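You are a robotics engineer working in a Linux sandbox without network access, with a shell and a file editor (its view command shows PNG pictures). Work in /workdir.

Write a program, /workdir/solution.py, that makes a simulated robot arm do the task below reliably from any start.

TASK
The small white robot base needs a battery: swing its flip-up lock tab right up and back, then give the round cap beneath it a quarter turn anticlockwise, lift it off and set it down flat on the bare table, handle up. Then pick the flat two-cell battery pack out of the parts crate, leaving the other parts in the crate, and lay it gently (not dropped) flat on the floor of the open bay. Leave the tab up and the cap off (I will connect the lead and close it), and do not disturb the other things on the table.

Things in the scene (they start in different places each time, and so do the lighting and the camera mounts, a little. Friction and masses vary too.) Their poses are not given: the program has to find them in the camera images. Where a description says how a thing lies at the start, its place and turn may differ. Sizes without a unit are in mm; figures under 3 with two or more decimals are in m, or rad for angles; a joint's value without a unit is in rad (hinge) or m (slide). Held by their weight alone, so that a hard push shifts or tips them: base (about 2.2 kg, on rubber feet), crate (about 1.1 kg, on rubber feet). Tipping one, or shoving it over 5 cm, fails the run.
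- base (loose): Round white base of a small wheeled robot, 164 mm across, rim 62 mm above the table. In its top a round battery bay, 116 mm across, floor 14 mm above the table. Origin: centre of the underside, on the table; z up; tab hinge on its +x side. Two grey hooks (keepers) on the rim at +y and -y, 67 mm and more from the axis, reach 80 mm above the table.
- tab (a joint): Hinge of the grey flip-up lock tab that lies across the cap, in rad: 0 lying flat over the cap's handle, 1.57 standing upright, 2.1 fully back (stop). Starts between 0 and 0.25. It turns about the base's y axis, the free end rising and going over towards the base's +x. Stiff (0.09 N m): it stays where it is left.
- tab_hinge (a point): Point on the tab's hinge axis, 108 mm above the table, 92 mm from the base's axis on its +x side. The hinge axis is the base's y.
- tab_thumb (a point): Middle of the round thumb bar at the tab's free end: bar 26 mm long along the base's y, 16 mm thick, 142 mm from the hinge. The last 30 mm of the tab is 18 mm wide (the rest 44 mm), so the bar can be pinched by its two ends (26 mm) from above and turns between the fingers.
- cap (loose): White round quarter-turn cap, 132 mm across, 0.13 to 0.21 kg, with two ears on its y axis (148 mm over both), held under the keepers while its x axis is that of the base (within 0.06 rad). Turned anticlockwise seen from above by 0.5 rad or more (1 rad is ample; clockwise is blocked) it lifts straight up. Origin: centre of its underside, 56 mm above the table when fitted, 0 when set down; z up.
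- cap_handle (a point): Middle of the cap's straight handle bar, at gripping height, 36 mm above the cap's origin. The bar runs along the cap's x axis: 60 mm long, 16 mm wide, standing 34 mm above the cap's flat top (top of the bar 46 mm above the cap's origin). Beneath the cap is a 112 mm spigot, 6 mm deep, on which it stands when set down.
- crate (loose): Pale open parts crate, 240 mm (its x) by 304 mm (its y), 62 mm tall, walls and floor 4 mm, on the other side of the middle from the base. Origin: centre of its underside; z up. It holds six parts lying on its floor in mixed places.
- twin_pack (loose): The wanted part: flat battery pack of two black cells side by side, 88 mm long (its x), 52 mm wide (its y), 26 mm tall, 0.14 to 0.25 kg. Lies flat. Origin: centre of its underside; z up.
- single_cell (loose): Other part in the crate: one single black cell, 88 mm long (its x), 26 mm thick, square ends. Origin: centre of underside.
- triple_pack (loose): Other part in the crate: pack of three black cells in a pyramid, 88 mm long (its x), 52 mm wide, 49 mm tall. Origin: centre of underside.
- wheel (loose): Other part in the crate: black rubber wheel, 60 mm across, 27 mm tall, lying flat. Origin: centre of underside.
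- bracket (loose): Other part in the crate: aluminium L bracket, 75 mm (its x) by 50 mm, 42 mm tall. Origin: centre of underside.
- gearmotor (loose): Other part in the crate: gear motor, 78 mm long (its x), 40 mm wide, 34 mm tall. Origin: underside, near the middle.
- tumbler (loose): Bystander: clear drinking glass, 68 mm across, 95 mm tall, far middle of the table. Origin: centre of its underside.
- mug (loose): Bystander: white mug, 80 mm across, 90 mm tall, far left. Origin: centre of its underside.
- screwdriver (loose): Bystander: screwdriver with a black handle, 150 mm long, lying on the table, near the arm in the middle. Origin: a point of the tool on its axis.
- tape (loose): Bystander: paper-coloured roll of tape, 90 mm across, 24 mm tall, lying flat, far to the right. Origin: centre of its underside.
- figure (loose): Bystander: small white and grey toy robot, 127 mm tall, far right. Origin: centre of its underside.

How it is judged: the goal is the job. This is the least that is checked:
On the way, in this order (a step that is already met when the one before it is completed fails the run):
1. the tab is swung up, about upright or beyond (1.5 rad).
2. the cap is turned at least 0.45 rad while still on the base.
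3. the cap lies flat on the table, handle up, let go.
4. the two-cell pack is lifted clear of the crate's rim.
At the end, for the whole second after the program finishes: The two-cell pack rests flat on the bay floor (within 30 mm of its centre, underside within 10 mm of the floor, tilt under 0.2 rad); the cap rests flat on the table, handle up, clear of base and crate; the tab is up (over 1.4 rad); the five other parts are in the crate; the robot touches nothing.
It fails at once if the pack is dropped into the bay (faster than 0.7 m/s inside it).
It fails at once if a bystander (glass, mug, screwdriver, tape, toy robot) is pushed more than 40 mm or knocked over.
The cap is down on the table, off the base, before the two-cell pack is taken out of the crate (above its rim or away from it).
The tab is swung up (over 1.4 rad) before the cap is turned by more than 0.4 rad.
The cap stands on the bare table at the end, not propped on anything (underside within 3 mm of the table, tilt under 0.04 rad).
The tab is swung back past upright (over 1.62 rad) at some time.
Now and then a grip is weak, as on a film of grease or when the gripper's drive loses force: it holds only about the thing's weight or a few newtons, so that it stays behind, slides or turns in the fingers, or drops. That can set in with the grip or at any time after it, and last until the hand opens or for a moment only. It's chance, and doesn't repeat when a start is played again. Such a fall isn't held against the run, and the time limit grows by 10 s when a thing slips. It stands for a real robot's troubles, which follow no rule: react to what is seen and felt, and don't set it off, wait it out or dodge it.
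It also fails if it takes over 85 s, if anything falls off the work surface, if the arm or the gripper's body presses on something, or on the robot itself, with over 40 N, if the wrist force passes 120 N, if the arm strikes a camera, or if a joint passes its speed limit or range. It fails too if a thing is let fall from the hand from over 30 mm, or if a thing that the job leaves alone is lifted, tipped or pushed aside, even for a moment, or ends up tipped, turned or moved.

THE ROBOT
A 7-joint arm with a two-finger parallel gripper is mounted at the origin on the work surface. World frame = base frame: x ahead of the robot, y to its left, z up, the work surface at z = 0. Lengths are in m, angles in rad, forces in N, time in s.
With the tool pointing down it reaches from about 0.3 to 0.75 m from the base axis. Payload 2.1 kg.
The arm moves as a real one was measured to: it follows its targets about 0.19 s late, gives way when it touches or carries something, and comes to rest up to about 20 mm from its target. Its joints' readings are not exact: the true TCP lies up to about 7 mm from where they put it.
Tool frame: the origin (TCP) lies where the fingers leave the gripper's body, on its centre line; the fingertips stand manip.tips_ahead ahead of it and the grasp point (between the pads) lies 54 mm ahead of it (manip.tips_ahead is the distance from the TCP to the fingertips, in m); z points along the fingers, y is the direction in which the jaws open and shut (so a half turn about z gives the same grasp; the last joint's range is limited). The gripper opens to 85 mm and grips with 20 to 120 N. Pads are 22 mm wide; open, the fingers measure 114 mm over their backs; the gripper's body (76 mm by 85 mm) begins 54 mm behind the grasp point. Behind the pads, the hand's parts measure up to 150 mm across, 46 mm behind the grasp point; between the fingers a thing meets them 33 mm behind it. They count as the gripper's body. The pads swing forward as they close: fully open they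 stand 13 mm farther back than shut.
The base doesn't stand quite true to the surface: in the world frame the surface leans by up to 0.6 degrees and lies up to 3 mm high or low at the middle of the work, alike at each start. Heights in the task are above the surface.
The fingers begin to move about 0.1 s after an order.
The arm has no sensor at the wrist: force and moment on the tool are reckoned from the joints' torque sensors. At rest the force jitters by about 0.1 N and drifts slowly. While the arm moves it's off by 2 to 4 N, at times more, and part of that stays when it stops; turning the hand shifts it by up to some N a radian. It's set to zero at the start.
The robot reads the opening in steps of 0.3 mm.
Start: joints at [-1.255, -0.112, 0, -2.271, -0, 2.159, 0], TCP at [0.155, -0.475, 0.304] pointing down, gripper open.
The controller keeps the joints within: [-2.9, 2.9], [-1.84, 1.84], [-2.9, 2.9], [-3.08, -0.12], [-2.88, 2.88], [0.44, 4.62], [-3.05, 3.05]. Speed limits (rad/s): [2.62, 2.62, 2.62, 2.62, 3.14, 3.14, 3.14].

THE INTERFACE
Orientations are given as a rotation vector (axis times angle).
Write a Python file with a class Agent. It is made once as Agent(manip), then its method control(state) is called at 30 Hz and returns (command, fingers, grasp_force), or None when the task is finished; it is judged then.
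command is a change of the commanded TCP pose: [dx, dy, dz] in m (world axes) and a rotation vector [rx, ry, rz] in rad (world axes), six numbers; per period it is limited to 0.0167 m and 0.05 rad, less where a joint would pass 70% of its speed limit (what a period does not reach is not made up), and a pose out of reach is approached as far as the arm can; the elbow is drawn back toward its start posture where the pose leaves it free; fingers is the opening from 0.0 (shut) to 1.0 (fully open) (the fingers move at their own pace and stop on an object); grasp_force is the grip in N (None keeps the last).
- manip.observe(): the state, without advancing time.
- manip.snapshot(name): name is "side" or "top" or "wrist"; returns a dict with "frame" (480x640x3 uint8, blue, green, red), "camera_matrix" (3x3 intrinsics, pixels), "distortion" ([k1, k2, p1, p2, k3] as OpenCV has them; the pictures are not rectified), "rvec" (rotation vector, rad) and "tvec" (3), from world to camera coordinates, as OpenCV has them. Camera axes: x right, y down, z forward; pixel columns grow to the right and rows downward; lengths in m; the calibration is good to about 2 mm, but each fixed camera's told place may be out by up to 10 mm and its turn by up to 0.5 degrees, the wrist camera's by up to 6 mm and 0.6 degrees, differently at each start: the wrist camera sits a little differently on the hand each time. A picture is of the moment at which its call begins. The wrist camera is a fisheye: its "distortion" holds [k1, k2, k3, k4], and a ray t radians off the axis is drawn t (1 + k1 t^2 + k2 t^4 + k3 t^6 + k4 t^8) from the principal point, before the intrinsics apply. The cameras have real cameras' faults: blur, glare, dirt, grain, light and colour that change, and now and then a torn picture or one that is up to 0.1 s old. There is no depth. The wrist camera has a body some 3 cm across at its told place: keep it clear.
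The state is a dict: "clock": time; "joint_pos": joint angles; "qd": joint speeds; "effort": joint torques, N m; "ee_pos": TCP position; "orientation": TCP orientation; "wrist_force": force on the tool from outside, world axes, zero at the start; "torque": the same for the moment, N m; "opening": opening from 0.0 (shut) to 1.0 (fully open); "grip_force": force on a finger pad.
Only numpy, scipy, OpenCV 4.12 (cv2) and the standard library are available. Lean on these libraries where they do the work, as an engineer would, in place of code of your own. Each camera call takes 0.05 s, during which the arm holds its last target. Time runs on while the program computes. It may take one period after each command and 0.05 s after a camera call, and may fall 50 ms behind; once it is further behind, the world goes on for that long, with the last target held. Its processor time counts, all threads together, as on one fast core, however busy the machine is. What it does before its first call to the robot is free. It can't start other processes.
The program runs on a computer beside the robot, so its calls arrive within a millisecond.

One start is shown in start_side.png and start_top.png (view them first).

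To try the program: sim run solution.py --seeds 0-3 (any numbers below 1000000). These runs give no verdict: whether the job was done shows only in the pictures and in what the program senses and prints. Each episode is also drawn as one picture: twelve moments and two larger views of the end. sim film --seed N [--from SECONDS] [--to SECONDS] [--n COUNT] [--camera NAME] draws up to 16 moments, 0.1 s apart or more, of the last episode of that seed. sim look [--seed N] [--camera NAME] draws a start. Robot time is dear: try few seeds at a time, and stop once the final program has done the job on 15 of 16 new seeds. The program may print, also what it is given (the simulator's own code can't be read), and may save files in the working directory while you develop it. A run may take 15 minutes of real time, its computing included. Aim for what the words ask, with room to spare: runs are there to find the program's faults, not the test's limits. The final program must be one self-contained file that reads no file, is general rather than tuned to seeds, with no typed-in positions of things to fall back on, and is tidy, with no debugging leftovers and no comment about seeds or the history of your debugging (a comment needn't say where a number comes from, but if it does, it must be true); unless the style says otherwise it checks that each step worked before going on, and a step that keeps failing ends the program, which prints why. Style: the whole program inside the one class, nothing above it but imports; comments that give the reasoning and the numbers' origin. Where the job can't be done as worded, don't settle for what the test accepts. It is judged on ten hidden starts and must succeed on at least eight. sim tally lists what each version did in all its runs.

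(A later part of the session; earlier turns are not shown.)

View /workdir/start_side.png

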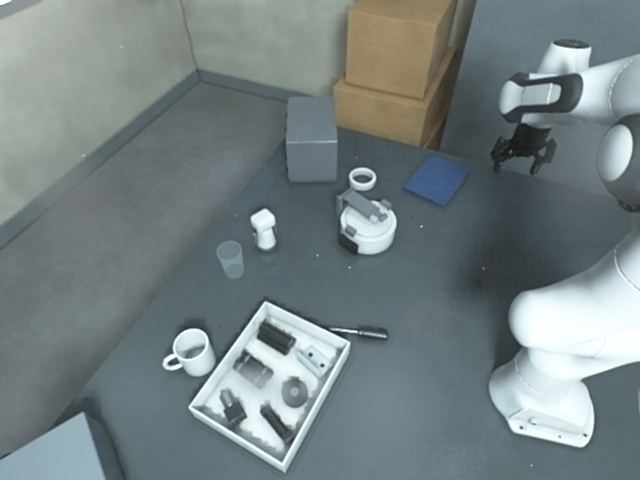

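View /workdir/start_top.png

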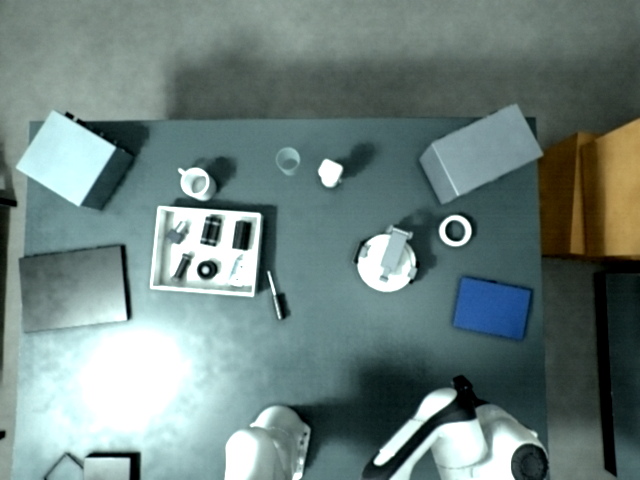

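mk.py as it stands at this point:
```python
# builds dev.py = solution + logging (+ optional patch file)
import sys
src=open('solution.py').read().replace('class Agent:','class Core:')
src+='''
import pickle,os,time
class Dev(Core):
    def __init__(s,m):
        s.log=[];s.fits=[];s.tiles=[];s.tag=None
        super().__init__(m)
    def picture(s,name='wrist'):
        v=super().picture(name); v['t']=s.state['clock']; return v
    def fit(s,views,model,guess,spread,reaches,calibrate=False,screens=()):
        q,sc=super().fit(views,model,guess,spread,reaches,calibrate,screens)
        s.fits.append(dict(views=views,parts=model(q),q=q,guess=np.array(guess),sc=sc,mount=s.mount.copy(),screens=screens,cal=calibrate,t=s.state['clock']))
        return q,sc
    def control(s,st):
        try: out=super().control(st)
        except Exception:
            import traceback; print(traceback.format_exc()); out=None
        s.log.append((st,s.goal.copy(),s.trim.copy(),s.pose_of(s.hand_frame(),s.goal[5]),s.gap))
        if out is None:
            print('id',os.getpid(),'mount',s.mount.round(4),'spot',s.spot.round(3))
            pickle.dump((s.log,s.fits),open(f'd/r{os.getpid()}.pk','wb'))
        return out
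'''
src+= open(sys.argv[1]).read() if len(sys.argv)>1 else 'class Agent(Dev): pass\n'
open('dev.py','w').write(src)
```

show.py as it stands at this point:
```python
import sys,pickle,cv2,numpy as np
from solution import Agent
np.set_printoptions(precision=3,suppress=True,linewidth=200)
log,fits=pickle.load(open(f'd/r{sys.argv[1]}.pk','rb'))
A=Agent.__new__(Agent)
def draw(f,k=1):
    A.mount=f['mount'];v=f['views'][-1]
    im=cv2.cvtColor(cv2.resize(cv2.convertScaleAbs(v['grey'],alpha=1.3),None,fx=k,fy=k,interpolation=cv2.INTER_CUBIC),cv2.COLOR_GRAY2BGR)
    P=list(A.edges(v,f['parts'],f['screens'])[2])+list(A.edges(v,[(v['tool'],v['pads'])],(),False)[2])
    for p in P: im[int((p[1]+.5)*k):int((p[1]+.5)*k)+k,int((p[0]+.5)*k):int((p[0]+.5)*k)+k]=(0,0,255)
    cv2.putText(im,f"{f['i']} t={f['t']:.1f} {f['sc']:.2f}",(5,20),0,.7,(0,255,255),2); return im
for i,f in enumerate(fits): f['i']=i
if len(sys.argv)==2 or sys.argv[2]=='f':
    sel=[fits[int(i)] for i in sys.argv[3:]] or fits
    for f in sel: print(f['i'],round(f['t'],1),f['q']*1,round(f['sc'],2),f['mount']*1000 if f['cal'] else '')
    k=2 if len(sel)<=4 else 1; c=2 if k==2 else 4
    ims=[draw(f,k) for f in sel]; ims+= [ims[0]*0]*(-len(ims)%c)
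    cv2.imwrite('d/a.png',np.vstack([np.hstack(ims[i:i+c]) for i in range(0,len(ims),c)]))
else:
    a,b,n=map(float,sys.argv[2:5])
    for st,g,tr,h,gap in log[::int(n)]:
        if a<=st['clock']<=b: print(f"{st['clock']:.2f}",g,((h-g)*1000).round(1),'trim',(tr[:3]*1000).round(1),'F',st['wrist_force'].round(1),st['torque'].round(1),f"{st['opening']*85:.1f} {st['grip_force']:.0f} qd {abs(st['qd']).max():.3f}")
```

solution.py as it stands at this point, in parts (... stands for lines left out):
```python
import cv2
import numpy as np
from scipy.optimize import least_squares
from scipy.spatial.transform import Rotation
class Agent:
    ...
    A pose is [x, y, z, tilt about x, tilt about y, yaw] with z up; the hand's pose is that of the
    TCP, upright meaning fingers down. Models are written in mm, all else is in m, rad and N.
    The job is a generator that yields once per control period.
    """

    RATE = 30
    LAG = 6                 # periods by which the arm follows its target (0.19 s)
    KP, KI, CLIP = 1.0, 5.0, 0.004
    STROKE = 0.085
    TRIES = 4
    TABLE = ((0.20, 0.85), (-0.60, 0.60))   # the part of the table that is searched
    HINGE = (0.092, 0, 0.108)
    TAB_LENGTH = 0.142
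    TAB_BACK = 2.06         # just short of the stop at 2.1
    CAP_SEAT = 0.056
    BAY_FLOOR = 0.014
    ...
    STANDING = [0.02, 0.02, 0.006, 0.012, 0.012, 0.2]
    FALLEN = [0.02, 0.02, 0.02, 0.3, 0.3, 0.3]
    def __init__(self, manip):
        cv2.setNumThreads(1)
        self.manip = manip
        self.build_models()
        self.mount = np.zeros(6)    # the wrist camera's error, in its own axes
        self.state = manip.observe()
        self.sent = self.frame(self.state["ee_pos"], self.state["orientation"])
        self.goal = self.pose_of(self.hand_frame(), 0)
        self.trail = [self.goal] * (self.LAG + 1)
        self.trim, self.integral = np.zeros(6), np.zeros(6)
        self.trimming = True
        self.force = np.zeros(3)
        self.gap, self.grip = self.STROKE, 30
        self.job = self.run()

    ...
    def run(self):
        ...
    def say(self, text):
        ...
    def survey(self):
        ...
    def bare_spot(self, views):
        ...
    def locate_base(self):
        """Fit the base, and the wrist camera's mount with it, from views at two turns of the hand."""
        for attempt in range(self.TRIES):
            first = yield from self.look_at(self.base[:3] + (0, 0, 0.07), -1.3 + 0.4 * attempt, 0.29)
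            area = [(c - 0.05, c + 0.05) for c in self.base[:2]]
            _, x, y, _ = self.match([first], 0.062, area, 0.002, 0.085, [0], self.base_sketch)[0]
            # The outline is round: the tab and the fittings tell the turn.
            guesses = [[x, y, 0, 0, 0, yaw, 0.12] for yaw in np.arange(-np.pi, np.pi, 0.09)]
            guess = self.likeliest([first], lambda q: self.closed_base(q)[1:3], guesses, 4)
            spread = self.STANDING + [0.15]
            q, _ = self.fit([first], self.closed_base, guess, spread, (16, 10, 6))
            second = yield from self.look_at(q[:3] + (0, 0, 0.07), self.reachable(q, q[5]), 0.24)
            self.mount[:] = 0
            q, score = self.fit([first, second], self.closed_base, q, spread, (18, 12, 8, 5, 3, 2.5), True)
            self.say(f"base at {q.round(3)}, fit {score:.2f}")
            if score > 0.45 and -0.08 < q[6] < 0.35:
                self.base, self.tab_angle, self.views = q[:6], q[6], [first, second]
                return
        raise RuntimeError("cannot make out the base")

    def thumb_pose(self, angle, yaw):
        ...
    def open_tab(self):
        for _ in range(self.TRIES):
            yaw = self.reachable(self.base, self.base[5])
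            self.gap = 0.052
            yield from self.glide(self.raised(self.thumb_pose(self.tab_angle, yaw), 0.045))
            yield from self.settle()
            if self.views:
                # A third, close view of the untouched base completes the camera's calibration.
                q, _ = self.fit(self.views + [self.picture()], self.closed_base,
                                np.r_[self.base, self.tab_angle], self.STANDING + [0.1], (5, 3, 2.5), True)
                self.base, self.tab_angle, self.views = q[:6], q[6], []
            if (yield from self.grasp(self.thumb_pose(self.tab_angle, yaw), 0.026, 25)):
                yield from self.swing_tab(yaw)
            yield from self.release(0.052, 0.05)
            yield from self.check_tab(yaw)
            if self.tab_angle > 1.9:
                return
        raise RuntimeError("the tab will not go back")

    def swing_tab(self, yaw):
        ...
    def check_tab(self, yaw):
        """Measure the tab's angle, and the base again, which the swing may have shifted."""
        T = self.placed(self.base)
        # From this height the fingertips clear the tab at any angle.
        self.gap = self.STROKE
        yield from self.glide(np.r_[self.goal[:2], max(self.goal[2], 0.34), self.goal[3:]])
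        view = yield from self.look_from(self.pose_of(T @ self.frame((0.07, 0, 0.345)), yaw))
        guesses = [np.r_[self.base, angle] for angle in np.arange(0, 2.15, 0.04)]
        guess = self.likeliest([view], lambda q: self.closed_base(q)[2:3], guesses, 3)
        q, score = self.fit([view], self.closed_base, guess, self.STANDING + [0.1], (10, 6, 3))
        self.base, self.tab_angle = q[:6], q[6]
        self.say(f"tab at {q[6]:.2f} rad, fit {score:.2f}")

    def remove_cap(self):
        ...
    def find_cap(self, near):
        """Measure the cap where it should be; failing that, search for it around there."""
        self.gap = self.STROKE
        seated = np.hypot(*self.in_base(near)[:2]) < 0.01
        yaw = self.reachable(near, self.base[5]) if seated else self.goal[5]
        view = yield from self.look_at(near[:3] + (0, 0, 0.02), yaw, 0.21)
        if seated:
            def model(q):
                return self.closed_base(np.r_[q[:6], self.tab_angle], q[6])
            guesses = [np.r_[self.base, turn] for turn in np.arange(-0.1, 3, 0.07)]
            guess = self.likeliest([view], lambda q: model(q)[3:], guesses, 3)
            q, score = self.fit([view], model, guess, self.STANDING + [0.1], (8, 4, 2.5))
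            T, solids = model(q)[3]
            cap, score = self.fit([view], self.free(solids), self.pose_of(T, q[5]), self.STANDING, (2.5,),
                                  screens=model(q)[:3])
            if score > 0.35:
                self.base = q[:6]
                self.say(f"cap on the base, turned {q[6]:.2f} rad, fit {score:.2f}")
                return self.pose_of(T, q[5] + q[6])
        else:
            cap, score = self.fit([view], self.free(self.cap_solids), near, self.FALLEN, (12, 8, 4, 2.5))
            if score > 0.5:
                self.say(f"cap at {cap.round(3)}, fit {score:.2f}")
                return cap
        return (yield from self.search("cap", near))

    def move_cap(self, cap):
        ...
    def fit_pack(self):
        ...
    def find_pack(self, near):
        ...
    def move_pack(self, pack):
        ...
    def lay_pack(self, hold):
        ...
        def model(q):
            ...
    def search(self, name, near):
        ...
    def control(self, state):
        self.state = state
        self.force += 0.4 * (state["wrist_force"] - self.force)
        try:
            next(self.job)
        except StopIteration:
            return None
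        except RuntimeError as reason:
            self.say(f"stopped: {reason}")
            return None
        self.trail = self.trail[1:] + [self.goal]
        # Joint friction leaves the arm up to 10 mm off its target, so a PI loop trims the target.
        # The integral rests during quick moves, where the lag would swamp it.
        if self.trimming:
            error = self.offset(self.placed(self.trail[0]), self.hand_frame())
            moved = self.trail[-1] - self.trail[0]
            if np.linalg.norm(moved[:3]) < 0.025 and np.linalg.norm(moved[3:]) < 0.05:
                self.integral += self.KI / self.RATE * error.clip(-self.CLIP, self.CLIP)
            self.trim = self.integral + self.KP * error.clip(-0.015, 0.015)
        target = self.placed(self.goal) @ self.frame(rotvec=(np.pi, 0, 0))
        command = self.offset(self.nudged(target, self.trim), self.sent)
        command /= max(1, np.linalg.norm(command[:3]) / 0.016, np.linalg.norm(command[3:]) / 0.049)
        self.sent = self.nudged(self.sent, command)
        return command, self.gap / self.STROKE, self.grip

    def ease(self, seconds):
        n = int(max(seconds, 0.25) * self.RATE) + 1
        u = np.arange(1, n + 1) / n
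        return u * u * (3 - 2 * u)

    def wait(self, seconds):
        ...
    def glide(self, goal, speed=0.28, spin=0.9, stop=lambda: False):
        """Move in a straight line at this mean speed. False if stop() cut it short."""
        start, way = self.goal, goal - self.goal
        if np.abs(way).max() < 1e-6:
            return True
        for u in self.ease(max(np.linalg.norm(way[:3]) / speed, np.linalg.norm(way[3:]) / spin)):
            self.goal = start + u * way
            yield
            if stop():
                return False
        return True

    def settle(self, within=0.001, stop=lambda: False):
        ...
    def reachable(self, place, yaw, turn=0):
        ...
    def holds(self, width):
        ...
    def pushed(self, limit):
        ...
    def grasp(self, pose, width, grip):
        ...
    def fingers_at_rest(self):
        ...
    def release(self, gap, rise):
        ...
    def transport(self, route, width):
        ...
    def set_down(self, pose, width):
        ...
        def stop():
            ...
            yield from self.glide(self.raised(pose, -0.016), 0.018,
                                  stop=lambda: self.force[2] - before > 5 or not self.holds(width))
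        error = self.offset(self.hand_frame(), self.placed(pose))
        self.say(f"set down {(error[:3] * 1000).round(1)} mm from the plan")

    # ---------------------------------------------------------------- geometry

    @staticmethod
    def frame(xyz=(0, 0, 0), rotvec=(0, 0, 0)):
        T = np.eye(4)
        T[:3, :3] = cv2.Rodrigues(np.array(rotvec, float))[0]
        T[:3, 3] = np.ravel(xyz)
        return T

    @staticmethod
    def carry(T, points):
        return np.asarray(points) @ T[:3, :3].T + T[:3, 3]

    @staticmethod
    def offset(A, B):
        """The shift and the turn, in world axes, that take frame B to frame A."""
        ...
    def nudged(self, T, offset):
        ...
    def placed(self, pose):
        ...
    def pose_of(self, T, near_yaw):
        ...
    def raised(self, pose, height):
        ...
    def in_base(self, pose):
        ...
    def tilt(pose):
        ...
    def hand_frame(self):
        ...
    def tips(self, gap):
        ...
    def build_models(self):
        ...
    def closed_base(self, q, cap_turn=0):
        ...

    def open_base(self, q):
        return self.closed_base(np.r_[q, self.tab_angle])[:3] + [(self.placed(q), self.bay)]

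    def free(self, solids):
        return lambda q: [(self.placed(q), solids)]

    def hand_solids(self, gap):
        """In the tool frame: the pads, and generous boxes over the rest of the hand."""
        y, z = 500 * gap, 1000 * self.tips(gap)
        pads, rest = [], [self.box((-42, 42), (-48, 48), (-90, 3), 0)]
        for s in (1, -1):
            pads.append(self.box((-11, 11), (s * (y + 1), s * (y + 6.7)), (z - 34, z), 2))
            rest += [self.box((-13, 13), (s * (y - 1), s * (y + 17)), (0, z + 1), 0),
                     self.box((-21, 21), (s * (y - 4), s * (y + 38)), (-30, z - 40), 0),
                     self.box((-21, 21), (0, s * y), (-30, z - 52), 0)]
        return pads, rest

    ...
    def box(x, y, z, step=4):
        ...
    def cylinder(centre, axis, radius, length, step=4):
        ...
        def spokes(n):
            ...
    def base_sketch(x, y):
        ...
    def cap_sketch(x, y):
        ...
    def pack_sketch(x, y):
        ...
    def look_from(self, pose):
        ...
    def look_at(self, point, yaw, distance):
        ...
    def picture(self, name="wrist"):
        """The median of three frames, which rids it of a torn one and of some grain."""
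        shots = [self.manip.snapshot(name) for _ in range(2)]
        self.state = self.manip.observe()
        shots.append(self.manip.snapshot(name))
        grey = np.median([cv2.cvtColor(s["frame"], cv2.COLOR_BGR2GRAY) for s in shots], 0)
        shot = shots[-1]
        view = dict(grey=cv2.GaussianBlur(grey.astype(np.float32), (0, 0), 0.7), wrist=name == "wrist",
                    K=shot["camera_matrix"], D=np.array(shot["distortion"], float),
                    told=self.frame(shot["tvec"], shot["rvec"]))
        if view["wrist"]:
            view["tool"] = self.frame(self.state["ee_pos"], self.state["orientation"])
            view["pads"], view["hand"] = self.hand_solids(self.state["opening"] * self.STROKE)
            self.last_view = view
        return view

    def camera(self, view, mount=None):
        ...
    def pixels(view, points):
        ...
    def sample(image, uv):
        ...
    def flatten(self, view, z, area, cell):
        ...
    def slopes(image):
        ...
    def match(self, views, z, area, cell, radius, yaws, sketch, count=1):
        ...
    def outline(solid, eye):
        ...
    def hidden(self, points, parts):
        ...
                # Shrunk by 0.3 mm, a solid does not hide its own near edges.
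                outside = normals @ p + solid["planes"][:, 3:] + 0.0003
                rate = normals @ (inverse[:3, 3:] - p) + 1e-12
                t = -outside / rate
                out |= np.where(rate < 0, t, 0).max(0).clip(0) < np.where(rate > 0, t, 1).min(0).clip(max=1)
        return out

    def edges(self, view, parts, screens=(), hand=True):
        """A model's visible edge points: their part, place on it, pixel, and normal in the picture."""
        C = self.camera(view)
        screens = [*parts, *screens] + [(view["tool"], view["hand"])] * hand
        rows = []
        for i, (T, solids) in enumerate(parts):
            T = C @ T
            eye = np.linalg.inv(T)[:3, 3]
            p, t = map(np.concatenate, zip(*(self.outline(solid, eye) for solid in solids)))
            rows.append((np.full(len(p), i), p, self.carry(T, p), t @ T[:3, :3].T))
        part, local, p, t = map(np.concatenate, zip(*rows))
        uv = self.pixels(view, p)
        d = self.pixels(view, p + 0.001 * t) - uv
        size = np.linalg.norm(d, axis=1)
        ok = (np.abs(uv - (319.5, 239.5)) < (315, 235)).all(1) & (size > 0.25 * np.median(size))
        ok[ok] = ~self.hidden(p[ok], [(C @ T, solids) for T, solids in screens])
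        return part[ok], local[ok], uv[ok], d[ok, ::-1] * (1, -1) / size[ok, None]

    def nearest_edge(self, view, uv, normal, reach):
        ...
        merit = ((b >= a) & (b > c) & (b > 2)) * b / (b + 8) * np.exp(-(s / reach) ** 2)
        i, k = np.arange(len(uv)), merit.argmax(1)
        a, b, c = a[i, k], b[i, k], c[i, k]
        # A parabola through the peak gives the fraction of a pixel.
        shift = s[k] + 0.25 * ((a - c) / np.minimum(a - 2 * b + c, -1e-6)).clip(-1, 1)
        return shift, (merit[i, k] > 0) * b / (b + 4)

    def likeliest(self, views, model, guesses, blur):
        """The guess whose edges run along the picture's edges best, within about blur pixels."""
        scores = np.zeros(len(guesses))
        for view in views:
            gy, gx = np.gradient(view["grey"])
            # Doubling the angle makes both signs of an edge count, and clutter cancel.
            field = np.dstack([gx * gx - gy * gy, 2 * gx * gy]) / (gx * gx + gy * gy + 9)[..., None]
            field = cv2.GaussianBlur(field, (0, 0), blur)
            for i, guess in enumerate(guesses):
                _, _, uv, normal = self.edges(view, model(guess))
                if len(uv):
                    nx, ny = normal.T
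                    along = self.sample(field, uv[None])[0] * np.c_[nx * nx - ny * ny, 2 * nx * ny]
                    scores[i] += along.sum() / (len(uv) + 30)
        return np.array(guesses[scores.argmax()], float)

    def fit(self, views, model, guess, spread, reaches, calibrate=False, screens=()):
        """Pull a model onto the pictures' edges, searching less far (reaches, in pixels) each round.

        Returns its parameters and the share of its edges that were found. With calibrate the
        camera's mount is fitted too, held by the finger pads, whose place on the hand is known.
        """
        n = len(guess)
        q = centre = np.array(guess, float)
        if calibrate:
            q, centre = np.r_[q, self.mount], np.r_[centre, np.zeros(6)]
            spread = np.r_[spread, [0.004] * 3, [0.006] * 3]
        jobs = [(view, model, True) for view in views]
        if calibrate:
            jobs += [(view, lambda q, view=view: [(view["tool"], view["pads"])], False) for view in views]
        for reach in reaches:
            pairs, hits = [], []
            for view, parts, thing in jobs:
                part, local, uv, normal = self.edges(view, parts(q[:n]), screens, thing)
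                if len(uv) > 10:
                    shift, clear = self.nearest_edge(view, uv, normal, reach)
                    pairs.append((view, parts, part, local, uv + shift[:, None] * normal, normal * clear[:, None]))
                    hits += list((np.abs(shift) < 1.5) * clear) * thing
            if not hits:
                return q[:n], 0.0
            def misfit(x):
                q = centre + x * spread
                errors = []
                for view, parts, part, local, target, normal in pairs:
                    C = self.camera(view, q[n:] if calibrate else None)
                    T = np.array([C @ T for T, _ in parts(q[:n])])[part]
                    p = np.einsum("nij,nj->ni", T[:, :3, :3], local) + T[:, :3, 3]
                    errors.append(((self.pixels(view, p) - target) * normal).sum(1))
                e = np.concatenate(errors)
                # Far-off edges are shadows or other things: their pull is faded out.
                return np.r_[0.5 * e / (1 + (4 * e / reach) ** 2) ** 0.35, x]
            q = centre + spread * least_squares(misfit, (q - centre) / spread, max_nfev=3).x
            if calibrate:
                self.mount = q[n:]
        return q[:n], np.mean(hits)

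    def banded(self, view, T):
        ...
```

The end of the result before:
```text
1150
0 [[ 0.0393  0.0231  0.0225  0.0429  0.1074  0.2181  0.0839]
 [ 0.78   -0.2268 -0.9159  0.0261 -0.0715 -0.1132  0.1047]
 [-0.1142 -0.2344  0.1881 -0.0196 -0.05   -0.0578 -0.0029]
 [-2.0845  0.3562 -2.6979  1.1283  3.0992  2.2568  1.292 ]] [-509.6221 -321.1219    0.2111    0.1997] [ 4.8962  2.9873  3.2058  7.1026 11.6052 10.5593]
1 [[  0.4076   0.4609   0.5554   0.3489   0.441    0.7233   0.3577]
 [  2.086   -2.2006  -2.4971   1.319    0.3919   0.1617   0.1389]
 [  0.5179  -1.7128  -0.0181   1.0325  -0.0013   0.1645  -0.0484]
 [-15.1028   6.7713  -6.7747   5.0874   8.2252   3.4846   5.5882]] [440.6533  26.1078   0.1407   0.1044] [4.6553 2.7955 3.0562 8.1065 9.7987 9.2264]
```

```bash
cd /workdir; python3 - <<'E'
s=open('solution.py').read()
def rep(a,b,new,incl=False):
    global s
    i=s.index(a); j=s.index(b,i)
    s=s[:i]+new+s[j:]
def sub(a,b):
    global s
    assert s.count(a)==1,(a,s.count(a)); s=s.replace(a,b)
rep("        self.trail = self.trail[1:]","        command /= max(1",'''        self.trail = self.trail[1:] + [self.goal]
        self.update_trim()
        target = self.placed(self.goal) @ self.frame(rotvec=(np.pi, 0, 0))
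        command = self.offset(self.nudged(target, self.trim), self.sent)
''')
sub("    def ease(self",'''    def update_trim(self):
        """Joint friction leaves the arm up to 10 mm off its target, so the target is trimmed.

        Each joint is led by most of its dead band in the way it has to go, and an integral takes
        up the rest. (Proportional feedback makes this arm swing.)
        """
        hand, J = self.hand_frame(), self.jacobian()
        if self.trimming:
            # The integral rests during quick moves, where the lag would swamp it.
            moved = self.trail[-1] - self.trail[0]
            if np.linalg.norm(moved[:3]) < 0.02 and np.linalg.norm(moved[3:]) < 0.04:
                error = self.offset(self.placed(self.trail[0]), hand)
                self.integral += self.KI / self.RATE * error.clip(-0.004, 0.004)
        to_go = np.linalg.pinv(J) @ self.offset(self.placed(self.goal), hand)
        self.lead = (self.lead + (to_go / self.SOFT).clip(-0.4, 0.4)).clip(-1, 1)
        self.trim = self.integral + J @ (self.FF * self.DEAD_BAND * self.lead)

    def jacobian(self):
        T, columns = np.eye(4), []
        for (a, d, twist), angle in zip(self.LINKS, self.state["joint_pos"]):
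            T = T @ self.frame((a, 0, 0), (twist * np.pi / 2, 0, 0)) @ self.frame((0, 0, d), (0, 0, angle))
            columns.append(np.r_[np.cross(T[:3, 2], self.state["ee_pos"] - T[:3, 3]), T[:3, 2]])
        return np.array(columns).T

    def ease(self''')
sub("    KP, KI, CLIP = 1.0, 5.0, 0.004\n",'''    KI, FF, SOFT = 2.0, 0.75, 0.015
    # The Franka arm's links (a, d, twist in quarter turns) and its joints' measured dead bands.
    LINKS = ((0, 0.333, 0), (0, 0, -1), (0, 0.316, 1), (0.0825, 0, 1), (-0.0825, 0.384, -1), (0, 0, 1), (0.088, 0, 1))
    DEAD_BAND = np.array([0.007, 0.015, 0.008, 0.022, 0.012, 0.030, 0.016])
''')
sub("self.trim, self.integral = np.zeros(6), np.zeros(6)","self.trim, self.integral, self.lead = np.zeros(6), np.zeros(6), np.zeros(7)")
sub('''        for u in self.ease(max(np.linalg.norm(way[:3]) / speed, np.linalg.norm(way[3:]) / spin)):
''','''        length, angle = np.linalg.norm(way[:3]), np.linalg.norm(way[3:])
        # The roots keep the acceleration under 0.8 m/s2 and 4 rad/s2, or the arm would swing.
        for u in self.ease(max(length / speed, angle / spin, np.sqrt(6 * length / 0.8), np.sqrt(6 * angle / 4))):
''')
rep("    def hand_solids","    @staticmethod\n    def box",'''    def hand_screen(self, gap):
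        """Boxes over the hand, in the tool frame: what lies behind them cannot be seen."""
        y, z = 500 * gap, 1000 * self.tips(gap)
        solids = [self.box((-38, 38), (-48, 48), (-90, -26), 0)]
        for s in (1, -1):
            solids += [self.box((-12, 12), (s * (y - 1), s * (y + 16)), (0, z - 2), 0),
                       self.box((-15, 15), (s * (y - 5), s * (y + 36)), (-30, z - 43), 0),
                       self.box((-21, 21), (s * (y / 2 - 6), s * (y + 20)), (-30, z - 62), 0)]
        return solids

    def pad_edges(self, gap):
        """The pads' visible edges in the tool frame, as measured in the pictures of many starts."""
        y, z = 500 * gap, 1000 * self.tips(gap) - 4.3     # where the rounding of their tips begins
        inner, outer = y + 1.7, y + 6.6
        lines = np.array([[(-10.7, inner, z), (-10.7, outer, z)], [(-10.7, inner, z - 33), (-10.7, outer, z - 33)],
                          [(-10.7, inner, z), (-10.7, inner, z - 33)], [(-10.7, outer, z), (-10.7, outer, z - 33)],
                          [(-8, y - 0.2, z + 2.1), (6, y - 0.2, z + 2.1)], [(10.2, y - 0.2, z - 5), (10.2, y - 0.2, z - 22)]])
        start, end = np.r_[lines, lines * (1, -1, 1)].transpose(1, 0, 2) / 1000
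        share = np.linspace(0.1, 0.9, 10)[:, None, None]
        along = (end - start) / np.linalg.norm(end - start, axis=1, keepdims=True)
        return [dict(points=np.vstack(start + share * (end - start)), along=np.tile(along, (len(share), 1)))]

''')
sub('''            view["pads"], view["hand"] = self.hand_solids(self.state["opening"] * self.STROKE)
''','''            gap = self.state["opening"] * self.STROKE
            view["pads"], view["hand"] = self.pad_edges(gap), self.hand_screen(gap)
''')
sub('''        screens = [*parts, *screens] + [(view["tool"], view["hand"])] * hand
''','''        screens = [*parts, *screens, (view["tool"], view["hand"])] if solid_parts else []
''')
sub("def edges(self, view, parts, screens=(), hand=True)","def edges(self, view, parts, screens=(), solid_parts=True)")
rep("    def likeliest","    def fit(",'''    def agreement(self, view, blur):
        """A measure of how well edge points run along the picture's edges, within about blur pixels."""
        gy, gx = np.gradient(view["grey"])
        # Doubling the angle makes both signs of an edge count, and clutter cancel.
        field = np.dstack([gx * gx - gy * gy, 2 * gx * gy]) / (gx * gx + gy * gy + 9)[..., None]
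        field = cv2.GaussianBlur(field, (0, 0), blur)
        def measure(uv, normal):
            nx, ny = normal.T
            along = self.sample(field, uv[None])[0] * np.c_[nx * nx - ny * ny, 2 * nx * ny] if len(uv) else uv
            return along.sum() / (len(uv) + 30)
        return measure

    def likeliest(self, view, model, guesses, blur):
        measure = self.agreement(view, blur)
        return np.array(max(guesses, key=lambda q: measure(*self.edges(view, model(q))[2:])), float)

    def rough_mount(self, views):
        """Shift the camera, by up to 8 mm across and 5 mm along its axis, until the pads are on their picture."""
        measures = [self.agreement(view, 1.5) for view in views]
        shifts = np.mgrid[-24:25:2, -24:25:2].reshape(2, -1).T
        trials = []
        for depth in (-0.005, -0.0025, 0, 0.0025, 0.005):
            self.mount = np.array([0, 0, depth, 0, 0, 0])
            pads = [self.edges(view, [(view["tool"], view["pads"])], solid_parts=False)[2:] for view in views]
            trials += [(sum(measure(uv + shift, normal) for measure, (uv, normal) in zip(measures, pads)), *shift, depth)
                       for shift in shifts]
        _, du, dv, depth = max(trials)
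        per_pixel = 0.14 / views[0]["K"][0, 0]      # the pads are 0.14 m from the camera
        self.mount = np.array([du * per_pixel, dv * per_pixel, depth, 0, 0, 0])

''')
s=s.replace("self.likeliest([view]","self.likeliest(view").replace("self.likeliest([first]","self.likeliest(first")
sub('''            first = yield from self.look_at(self.base[:3] + (0, 0, 0.07), -1.3 + 0.4 * attempt, 0.29)
''','''            self.gap = 0.052
            first = yield from self.look_at(self.base[:3] + (0, 0, 0.07), -1.3 + 0.4 * attempt, 0.29)
            self.rough_mount([at_start, first])
''')
sub('''        for attempt in range(self.TRIES):
            self.gap''','''        at_start = self.picture()
        for attempt in range(self.TRIES):
            self.gap''')
sub('''            second = yield''','''            self.gap = self.STROKE
            second = yield''')
sub("            self.mount[:] = 0\n","")
sub("q, spread, (18, 12, 8, 5, 3, 2.5), True)","q, spread, (12, 8, 5, 3, 2.5), True)")
sub('''                    shift, clear = self.nearest_edge(view, uv, normal, reach)
''','''                    # The pads' edges lie close together, and are roughly in place already.
                    shift, clear = self.nearest_edge(view, uv, normal, reach if thing else min(reach, 3))
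''')
open('solution.py','w').write(s)
E
cat > p_tune.py <<'E'
class Agent(Dev):
    def run(s):
        s.spot=np.zeros(2)
        yield from s.glide(np.array([.5,-.2,.25,0,0,0]))
        for s.KI,s.FF,s.SOFT in ((2,.75,.015),(2,.5,.015),(1.5,1.,.03),(3,0,.015)):
            yield from s.glide(np.array([.57,-.25,.29,0,0,.3]))
            yield from s.wait(.6)
            s.say(f'{s.KI} {s.FF}')
            yield from s.glide(np.array([.5,-.2,.27,0,0,0]))
            yield from s.wait(1.2)
            yield from s.glide(np.array([.5,-.2,.22,0,0,0]),.06)
            yield from s.wait(1.2)
E
python3 mk.py p_tune.py; sim run dev.py --seeds 3 | tee out; id=$(grep -o 'id [0-9]*' out | cut -c4-); python3 show.py $id 4 50 5 | cut -d F -f1
```

```text
seed 3: ran (25.6 s)
  peaks (forces smoothed over 0.04 s; joint_speed as a share of its limit): {'wrist_N': 2.17, 'joint_speed': 0.23}
  printed:
      3.3 s  2 0.75
      8.9 s  2 0.5
     14.6 s  1.5 1.0
     20.2 s  3 0
    id 30319 mount [0. 0. 0. 0. 0. 0.] spot [0. 0.]
seed 3 drawn, picture: /workdir/pics/film_38_3.png
1 run
4.00 [ 0.503 -0.202  0.271  0.     0.     0.012] [ 34.3 -21.7   3.5   4.9  10.7 101.8] trim [ 2.3 -0.3  4.5] 
4.17 [ 0.5  -0.2   0.27  0.    0.    0.  ] [ 18.4 -10.3   1.2   2.1  11.8  46.5] trim [1.7 0.5 4.4] 
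4.33 [ 0.5  -0.2   0.27  0.    0.    0.  ] [ 7.1 -3.1  0.9 -1.1 10.6 18.6] trim [0.  1.  4.1] 
4.50 [ 0.5  -0.2   0.27  0.    0.    0.  ] [ 2.7 -2.1  1.1 -2.1  7.8  9.8] trim [-1.5  1.1  3.7] 
4.67 [ 0.5  -0.2   0.27  0.    0.    0.  ] [ 0.9 -3.   0.2 -1.3  6.3  4.9] trim [-1.1  4.1  3.5] 
4.83 [ 0.5  -0.2   0.27  0.    0.    0.  ] [ 0.7 -1.6 -0.8 -0.2  5.3  5.3] trim [-0.7  6.5  3.7] 
5.00 [ 0.5  -0.2   0.27  0.    0.    0.  ] [ 1.5  1.9 -0.9  0.2  4.2  7.8] trim [-2.   4.2  4. ] 
5.17 [ 0.5  -0.2   0.27  0.    0.    0.  ] [ 1.2  2.2 -0.5 -0.3  3.   5.3] trim [-4.2 -1.   4.2] 
5.33 [ 0.5  -0.2   0.27  0.    0.    0.  ] [-1.3 -3.1  0.2 -1.2  1.9 -5.7] trim [-3.5  0.7  4.3] 
5.50 [ 0.5   -0.2    0.263  0.     0.     0.   ] [ -2.3  -5.3   6.8  -1.7   1.1 -10.3] trim [-0.2 10.7 -3.6] 
5.67 [ 0.5   -0.2    0.251  0.     0.     0.   ] [-1.8  3.1 14.6  0.8  4.2  3.4] trim [-0.7 10.2 -7.8] 
5.83 [ 0.5   -0.2    0.236  0.     0.     0.   ] [-3.  10.3 15.   4.1  9.  14.8] trim [-4.6 -2.3 -7.3] 
6.00 [ 0.5   -0.2    0.225  0.     0.     0.   ] [-5.5  4.1 11.   5.5  9.   1.9] trim [ 3.2 -6.9  1.9] 
6.17 [ 0.5  -0.2   0.22  0.    0.    0.  ] [ -3.9  -4.7   6.1   1.1  -3.3 -12.5] trim [12.3 -2.   8.6] 
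6.33 [ 0.5  -0.2   0.22  0.    0.    0.  ] [  1.2  -4.1   5.3  -4.5 -18.2  -7.9] trim [8.3 6.6 4.8] 
6.50 [ 0.5  -0.2   0.22  0.    0.    0.  ] [  4.7   4.2   5.1  -3.9 -17.7   8.7] trim [3.2 3.4 2.3] 
6.67 [ 0.5  -0.2   0.22  0.    0.    0.  ] [  4.2   6.1   2.3  -0.9 -10.2  11.7] trim [-1.1 -5.4  1.2] 
6.83 [ 0.5  -0.2   0.22  0.    0.    0.  ] [ 0.8 -1.3  0.2 -1.  -6.  -3.1] trim [-1.7 -5.6  1. ] 
7.00 [ 0.5  -0.2   0.22  0.    0.    0.  ] [ -1.   -5.3  -0.4  -1.3  -4.6 -11. ] trim [2.1 2.9 3.9] 
7.17 [ 0.5  -0.2   0.22  0.    0.    0.  ] [ 0.  -2.8 -0.4 -1.2 -4.6 -6.2] trim [4.3 7.3 7.5] 
7.33 [ 0.5  -0.2   0.22  0.    0.    0.  ] [ 2.7  4.  -0.4 -0.8 -4.9  7.4] trim [ 2.9  3.1 10.9] 
7.50 [ 0.504 -0.203  0.224  0.     0.     0.017] [-0.1  7.7 -3.1 -1.7 -7.  -6.9] trim [-1.6 -3.5  6.8] 
7.67 [ 0.517 -0.212  0.237  0.     0.     0.073] [-14.2  11.9 -14.6  -3.5  -8.7 -67. ] trim [-3.2 -3.5  1.4] 
7.83 [ 0.535 -0.225  0.255  0.     0.     0.15 ] [ -29.6   17.6  -24.3   -2.1   -3.6 -105.3] trim [-3.  -2.9  1.4] 
8.00 [ 0.553 -0.238  0.273  0.     0.     0.227] [ -34.3   20.3  -23.8   -2.3   -4.4 -113.6] trim [-2.5 -1.3  1.4] 
8.17 [ 0.566 -0.247  0.286  0.     0.     0.283] [-29.6  18.2 -16.6  -2.5  -6.3 -92.9] trim [-1.9  0.4  1.4] 
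8.33 [ 0.57 -0.25  0.29  0.    0.    0.3 ] [-17.3  11.2  -5.7  -1.8  -6.8 -45.8] trim [-1.4 -0.1  1.3] 
8.50 [ 0.57 -0.25  0.29  0.    0.    0.3 ] [ -7.3   5.4  -0.3  -0.7  -6.  -15.7] trim [-0.2 -1.5  1.3] 
8.67 [ 0.57 -0.25  0.29  0.    0.    0.3 ] [-3.5  3.4 -1.7  1.  -3.  -7.9] trim [ 0.9 -3.1  1.6] 
8.83 [ 0.57 -0.25  0.29  0.    0.    0.3 ] [-1.8  2.3 -2.7  2.2 -0.7 -5.4] trim [ 1.5 -4.5  2.4] 
9.00 [ 0.567 -0.248  0.289  0.     0.     0.288] [ 1.8 -1.2 -1.1  2.1 -0.1  7.3] trim [ 1.  -4.7  3.9] 
9.17 [ 0.553 -0.238  0.285  0.     0.     0.228] [ 16.  -12.4   3.6   1.5  -0.3  66.7] trim [ 2.5 -3.2  5.2] 
9.33 [ 0.533 -0.224  0.279  0.     0.     0.141] [ 32.2 -24.8   6.7   4.4   6.9 117.8] trim [ 2.1 -3.9  5.2] 
9.50 [ 0.513 -0.21   0.274  0.     0.     0.057] [ 38.1 -29.1   5.8   7.   14.9 124.3] trim [ 2.4 -3.   5.1] 
9.67 [ 0.501 -0.201  0.27   0.     0.     0.005] [ 31.6 -22.8   3.8   6.6  17.8  93.1] trim [ 2.4 -2.9  5. ] 
9.83 [ 0.5  -0.2   0.27  0.    0.    0.  ] [ 15.4 -11.    1.4   5.3  18.2  38.7] trim [ 1.9 -1.   4.8] 
10.00 [ 0.5  -0.2   0.27  0.    0.    0.  ] [ 5.9 -5.3  1.6  3.5 15.9 18.6] trim [1.  1.4 4.3] 
10.17 [ 0.5  -0.2   0.27  0.    0.    0.  ] [ 3.1 -3.2  1.5  2.1 13.2 14.6] trim [0.1 3.5 3.7] 
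10.33 [ 0.5  -0.2   0.27  0.    0.    0.  ] [ 2.3 -1.3  0.2  1.6 12.  13.9] trim [-0.7  4.4  3.5] 
10.50 [ 0.5  -0.2   0.27  0.    0.    0.  ] [ 1.8  0.1 -0.8  1.2 11.3 13.3] trim [-1.8  3.5  3.7] 
10.67 [ 0.5  -0.2   0.27  0.    0.    0.  ] [ 1.1  0.4 -0.9  0.7 10.1 11.1] trim [-2.9  1.9  4. ] 
10.83 [ 0.5  -0.2   0.27  0.    0.    0.  ] [ 0.1 -0.5 -0.4 -0.   8.7  7.7] trim [-3.4  1.1  4.2] 
11.00 [ 0.5   -0.2    0.269  0.     0.     0.   ] [-0.8 -1.8  0.9 -0.7  7.3  4.5] trim [-2.8  2.6  4.2] 
11.17 [ 0.5   -0.2    0.261  0.     0.     0.   ] [-0.9 -1.7  8.8 -1.4  5.7  3.7] trim [-2.3  5.2 -0.8] 
11.33 [ 0.5   -0.2    0.248  0.     0.     0.   ] [-2.5  0.3 17.1 -1.4  5.7  5. ] trim [-1.9  6.4 -4.3] 
11.50 [ 0.5   -0.2    0.234  0.     0.     0.   ] [-5.1  3.4 18.2 -0.4  7.4  6.1] trim [-1.4  4.4 -4.7] 
11.67 [ 0.5   -0.2    0.223  0.     0.     0.   ] [-5.3  3.7 13.   0.1  7.3  4.6] trim [ 2.4 -0.4 -0.7] 
11.83 [ 0.5  -0.2   0.22  0.    0.    0.  ] [-2.9  1.2  4.2 -1.7  1.8  0.7] trim [ 7.8 -4.5  4.8] 
12.00 [ 0.5  -0.2   0.22  0.    0.    0.  ] [-0.6 -2.2  1.1 -6.4 -9.1 -3.5] trim [ 4.6 -1.1  2.7] 
12.17 [ 0.5  -0.2   0.22  0.    0.    0.  ] [-0.5 -2.5  1.3 -6.6 -9.4 -3.9] trim [4.2 2.9 1.6] 
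12.33 [ 0.5  -0.2   0.22  0.    0.    0.  ] [-0.1 -1.2  0.7 -6.2 -8.5 -1.4] trim [4.6 4.3 1.2] 
12.50 [ 0.5  -0.2   0.22  0.    0.    0.  ] [ 0.6  1.1  0.1 -5.7 -7.4  3. ] trim [4.2 3.4 1.1] 
12.67 [ 0.5  -0.2   0.22  0.    0.    0.  ] [ 0.7  1.6 -0.3 -5.2 -6.8  3.7] trim [3.  0.6 1.2] 
12.83 [ 0.5  -0.2   0.22  0.    0.    0.  ] [ 0.7  1.6 -0.4 -4.2 -7.   2.4] trim [ 1.9 -2.1  1.3] 
13.00 [ 0.5  -0.2   0.22  0.    0.    0.  ] [ 0.  -0.1 -0.4 -3.9 -7.1 -1.8] trim [ 1.6 -2.8  1.5] 
13.17 [ 0.506 -0.204  0.226  0.     0.     0.025] [ -7.    2.7  -6.5  -1.8  -4.3 -31.8] trim [ 2.  -3.6  0.9] 
13.33 [ 0.52  -0.215  0.24   0.     0.     0.087] [-20.2  11.2 -18.5   2.4   4.5 -86.3] trim [ 2.6 -2.   0.9] 
13.50 [ 0.539 -0.228  0.259  0.     0.     0.166] [ -28.    18.3  -24.7    3.1    6.  -113.6] trim [ 3.  -0.7  0.9] 
13.67 [ 0.556 -0.24   0.276  0.     0.     0.241] [ -29.    20.1  -23.     2.8    4.9 -113. ] trim [3.1 0.1 0.9] 
13.83 [ 0.568 -0.248  0.288  0.     0.     0.29 ] [-23.   16.2 -15.5   2.6   4.  -85.5] trim [ 2.7 -0.3  0.8] 
14.00 [ 0.57 -0.25  0.29  0.    0.    0.3 ] [-10.7   7.3  -4.6   2.7   4.1 -37.2] trim [ 2.9 -1.4  0.8] 
14.17 [ 0.57 -0.25  0.29  0.    0.    0.3 ] [ -2.7   1.7  -0.9   2.9   4.3 -13.1] trim [ 3.8 -2.6  1.1] 
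14.33 [ 0.57 -0.25  0.29  0.    0.    0.3 ] [ 0.2  0.3 -2.6  3.4  5.2 -6.4] trim [ 5.9 -4.   5.2] 
14.50 [ 0.57 -0.25  0.29  0.    0.    0.3 ] [ 1.8 -0.4 -1.4  2.   2.  -3.5] trim [ 2.3 -2.5  8.7] 
14.67 [ 0.565 -0.247  0.289  0.     0.     0.279] [ 7.8 -4.4  2.1  0.2 -2.  18.4] trim [ 2.1 -2.2  5.5] 
14.83 [ 0.549 -0.235  0.284  0.     0.     0.211] [ 23.  -15.4   5.7  -0.   -2.5  82. ] trim [3.2 0.7 5.5] 
15.00 [ 0.529 -0.221  0.278  0.     0.     0.123] [ 35.9 -25.4   6.7  -0.3  -2.9 112.8] trim [ 2.  -1.6  5.4] 
15.17 [ 0.51  -0.207  0.273  0.     0.     0.044] [ 38.4 -26.    5.7   0.5  -0.9 109.2] trim [ 1.3 -3.   5.2] 
15.33 [ 0.5   -0.2    0.27   0.     0.     0.001] [ 27.7 -19.9   3.7   0.8   0.3  68.1] trim [ 1.3 -2.4  5. ] 
15.50 [ 0.5  -0.2   0.27  0.    0.    0.  ] [11.2 -9.6  1.5  0.4 -0.2 17.5] trim [1.2 0.5 4.6] 
15.67 [ 0.5  -0.2   0.27  0.    0.    0.  ] [ 3.9 -4.3  1.6 -0.5 -2.3  5.5] trim [0.8 3.3 4.1] 
15.83 [ 0.5  -0.2   0.27  0.    0.    0.  ] [ 2.4 -1.6  1.2 -0.8 -3.   4.9] trim [0.4 4.7 3.7] 
16.00 [ 0.5  -0.2   0.27  0.    0.    0.  ] [ 2.1  0.   0.1 -0.4 -2.   5.4] trim [-0.8  4.7  3.4] 
16.17 [ 0.5  -0.2   0.27  0.    0.    0.  ] [ 1.6  0.5 -0.7  0.2 -0.5  4.7] trim [-3.   3.9  2.9] 
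16.33 [ 0.5  -0.2   0.27  0.    0.    0.  ] [ 0.8  0.8 -1.5  0.9  1.2  2.9] trim [-5.1  3.1  2.6] 
16.50 [ 0.5  -0.2   0.27  0.    0.    0.  ] [-0.   1.1 -2.2  1.5  2.8  0.9] trim [-6.3  2.   3.3] 
16.67 [ 0.5   -0.2    0.268  0.     0.     0.   ] [-0.5  1.2 -0.4  1.7  3.2 -0.5] trim [-4.4 -0.4  6.6] 
16.83 [ 0.5   -0.2    0.259  0.     0.     0.   ] [-0.7  0.4 10.1  0.8  1.3 -2. ] trim [-4.1 -1.3 -5.1] 
17.00 [ 0.5   -0.2    0.245  0.     0.     0.   ] [-3.   0.4 18.3  1.2  2.3 -3.6] trim [ -4.3  -0.3 -11.1] 
17.17 [ 0.5   -0.2    0.231  0.     0.     0.   ] [-6.4  1.7 12.8  5.  11.9 -3.7] trim [ -3.3   0.6 -10.4] 
17.33 [ 0.5   -0.2    0.222  0.     0.     0.   ] [-6.2  1.6  4.   6.3 15.1 -3.7] trim [ 4.  -1.2 -2.2] 
17.50 [ 0.5  -0.2   0.22  0.    0.    0.  ] [-2.5  0.1 -2.5  2.2  5.1 -3.7] trim [13.6 -3.6  8. ] 
17.67 [ 0.5  -0.2   0.22  0.    0.    0.  ] [  2.8  -1.6   0.6  -4.8 -12.7  -2.3] trim [6.  0.6 8.4] 
17.83 [ 0.5  -0.2   0.22  0.    0.    0.  ] [  5.4  -1.4   3.9  -5.3 -14.2   1.1] trim [-7.8  6.  -3.1] 
18.00 [ 0.5  -0.2   0.22  0.    0.    0.  ] [-1.   2.  -0.7  5.4 12.4  2.4] trim [-6.   3.1 -2.4] 
18.17 [ 0.5  -0.2   0.22  0.    0.    0.  ] [-5.8  3.9 -6.1  9.4 22.5  2.4] trim [ 7.4 -4.6 12.2] 
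18.33 [ 0.5  -0.2   0.22  0.    0.    0.  ] [  1.8   0.8  -0.4  -3.5 -10.    2.4] trim [10.8 -8.2 22.1] 
18.50 [ 0.5  -0.2   0.22  0.    0.    0.  ] [ 10.5  -3.6  11.8 -14.1 -35.8   0.8] trim [-8.9 -1.8  2.2] 
18.67 [ 0.5   -0.2    0.22   0.     0.     0.001] [ 1.3 -1.7  7.  -1.  -2.3 -3.5] trim [-0.  -0.5  5. ] 
18.83 [ 0.508 -0.206  0.228  0.     0.     0.035] [-15.8   7.3 -12.1   9.2  22.9 -38.4] trim [ 1.7 -0.8  5.4] 
19.00 [ 0.524 -0.217  0.244  0.     0.     0.103] [-23.8  15.4 -19.7   1.6   4.2 -94.4] trim [ 1.7 -0.8  5.4] 
19.17 [ 0.542 -0.23   0.262  0.     0.     0.182] [ -28.3   21.4  -20.8   -7.8  -19.1 -120.6] trim [ 1.7 -0.8  5.4] 
19.33 [ 0.559 -0.242  0.279  0.     0.     0.253] [ -29.1   21.2  -16.9   -9.9  -23.5 -119. ] trim [ 1.7 -0.8  5.4] 
19.50 [ 0.569 -0.249  0.289  0.     0.     0.296] [-22.3  14.8  -8.6 -10.6 -24.3 -90.4] trim [ 1.7 -0.8  5.4] 
19.67 [ 0.57 -0.25  0.29  0.    0.    0.3 ] [ -9.7   5.3   1.6 -10.7 -23.8 -45.2] trim [ 3.3 -2.4  3.8] 
19.83 [ 0.57 -0.25  0.29  0.    0.    0.3 ] [ -2.5   0.7   2.8  -9.9 -21.6 -27.3] trim [ 5.1 -3.4  2.2] 
20.00 [ 0.57 -0.25  0.29  0.    0.    0.3 ] [  0.6  -0.7  -0.7  -8.  -17.3 -21.6] trim [ 5.4 -3.2  1.8] 
20.17 [ 0.57 -0.25  0.29  0.    0.    0.3 ] [  1.8  -1.2  -2.8  -6.4 -13.5 -18.7] trim [ 4.6 -2.7  2.9] 
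20.33 [ 0.563 -0.245  0.288  0.     0.     0.269] [  9.   -6.4  -0.2  -5.2 -10.7  14.3] trim [ 3.7 -2.1  4.2] 
20.50 [ 0.545 -0.232  0.283  0.     0.     0.194] [ 25.7 -18.5   4.4  -3.7  -7.5  87.1] trim [ 3.7 -2.1  4.2] 
20.67 [ 0.525 -0.218  0.277  0.     0.     0.106] [ 38.  -29.1   4.9   3.5   7.3 127.5] trim [ 3.7 -2.1  4.2] 
20.83 [ 0.507 -0.205  0.272  0.     0.     0.031] [ 37.2 -29.1   3.6  11.6  26.  122.3] trim [ 3.7 -2.1  4.2] 
21.00 [ 0.5  -0.2   0.27  0.    0.    0.  ] [ 25.6 -19.3   2.   12.8  29.   78. ] trim [ 3.7 -2.1  4.2] 
21.17 [ 0.5  -0.2   0.27  0.    0.    0.  ] [11.  -9.1  0.6 12.3 28.1 34.7] trim [ 1.7 -0.1  4.2] 
21.33 [ 0.5  -0.2   0.27  0.    0.    0.  ] [ 4.4 -6.   1.1 10.9 24.6 21.8] trim [-0.3  1.9  3.7] 
21.50 [ 0.5  -0.2   0.27  0.    0.    0.  ] [ 1.8 -4.6  0.6  9.7 21.8 16.7] trim [-1.6  3.9  3.3] 
21.67 [ 0.5  -0.2   0.27  0.    0.    0.  ] [ 0.4 -2.8 -0.7  9.  19.9 13.8] trim [-2.1  5.7  3.4] 
21.83 [ 0.5  -0.2   0.27  0.    0.    0.  ] [-0.2 -0.6 -1.1  8.1 17.8 11.4] trim [-2.1  6.4  3.9] 
22.00 [ 0.5  -0.2   0.27  0.    0.    0.  ] [-0.3  0.9 -0.6  7.1 15.3  9.1] trim [-1.9  6.2  4.3] 
22.17 [ 0.5  -0.2   0.27  0.    0.    0.  ] [-0.4  1.2  0.2  6.  12.6  6.8] trim [-1.7  5.7  4.4] 
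22.33 [ 0.5   -0.2    0.267  0.     0.     0.   ] [-0.2  1.1  3.7  4.9  9.9  4.6] trim [-1.6  5.1  4.1] 
22.50 [ 0.5   -0.2    0.256  0.     0.     0.   ] [-0.   1.  13.1  3.4  6.   2.4] trim [-1.6  4.6  3.8] 
22.67 [ 0.5   -0.2    0.242  0.     0.     0.   ] [-1.5  1.6 21.5  0.9 -0.2  0.4] trim [-1.2  4.   2.3] 
22.83 [ 0.5   -0.2    0.229  0.     0.     0.   ] [-3.8  2.5 23.5 -1.2 -5.4 -0.6] trim [0.2 2.9 0.3] 
23.00 [ 0.5   -0.2    0.221  0.     0.     0.   ] [-4.1  2.6 16.1 -1.  -4.9 -0.8] trim [ 2.2  1.6 -1.7] 
23.17 [ 0.5  -0.2   0.22  0.    0.    0.  ] [-2.5  2.   3.1  0.5 -1.2 -0.8] trim [ 3.8  0.4 -3.2] 
23.33 [ 0.5  -0.2   0.22  0.    0.    0.  ] [-1.9  1.7 -4.5  2.   2.4 -0.8] trim [ 4.9 -0.5 -2.1] 
23.50 [ 0.5  -0.2   0.22  0.    0.    0.  ] [-1.7  1.6 -5.1  1.9  2.3 -0.8] trim [ 5.7 -1.3 -0.1] 
23.67 [ 0.5  -0.2   0.22  0.    0.    0.  ] [-0.7  1.3 -4.1  1.   0.1 -0.8] trim [ 6.3 -2.   1.9] 
23.83 [ 0.5  -0.2   0.22  0.    0.    0.  ] [ 0.8  0.7 -2.5 -0.3 -3.4 -0.8] trim [ 6.2 -2.5  3.5] 
24.00 [ 0.5  -0.2   0.22  0.    0.    0.  ] [ 1.9  0.2 -1.3 -1.4 -6.2 -0.8] trim [ 5.5 -2.7  4.4] 
24.17 [ 0.5  -0.2   0.22  0.    0.    0.  ] [ 2.3  0.1 -0.9 -1.8 -7.1 -0.8] trim [ 4.4 -2.7  4.9]
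```

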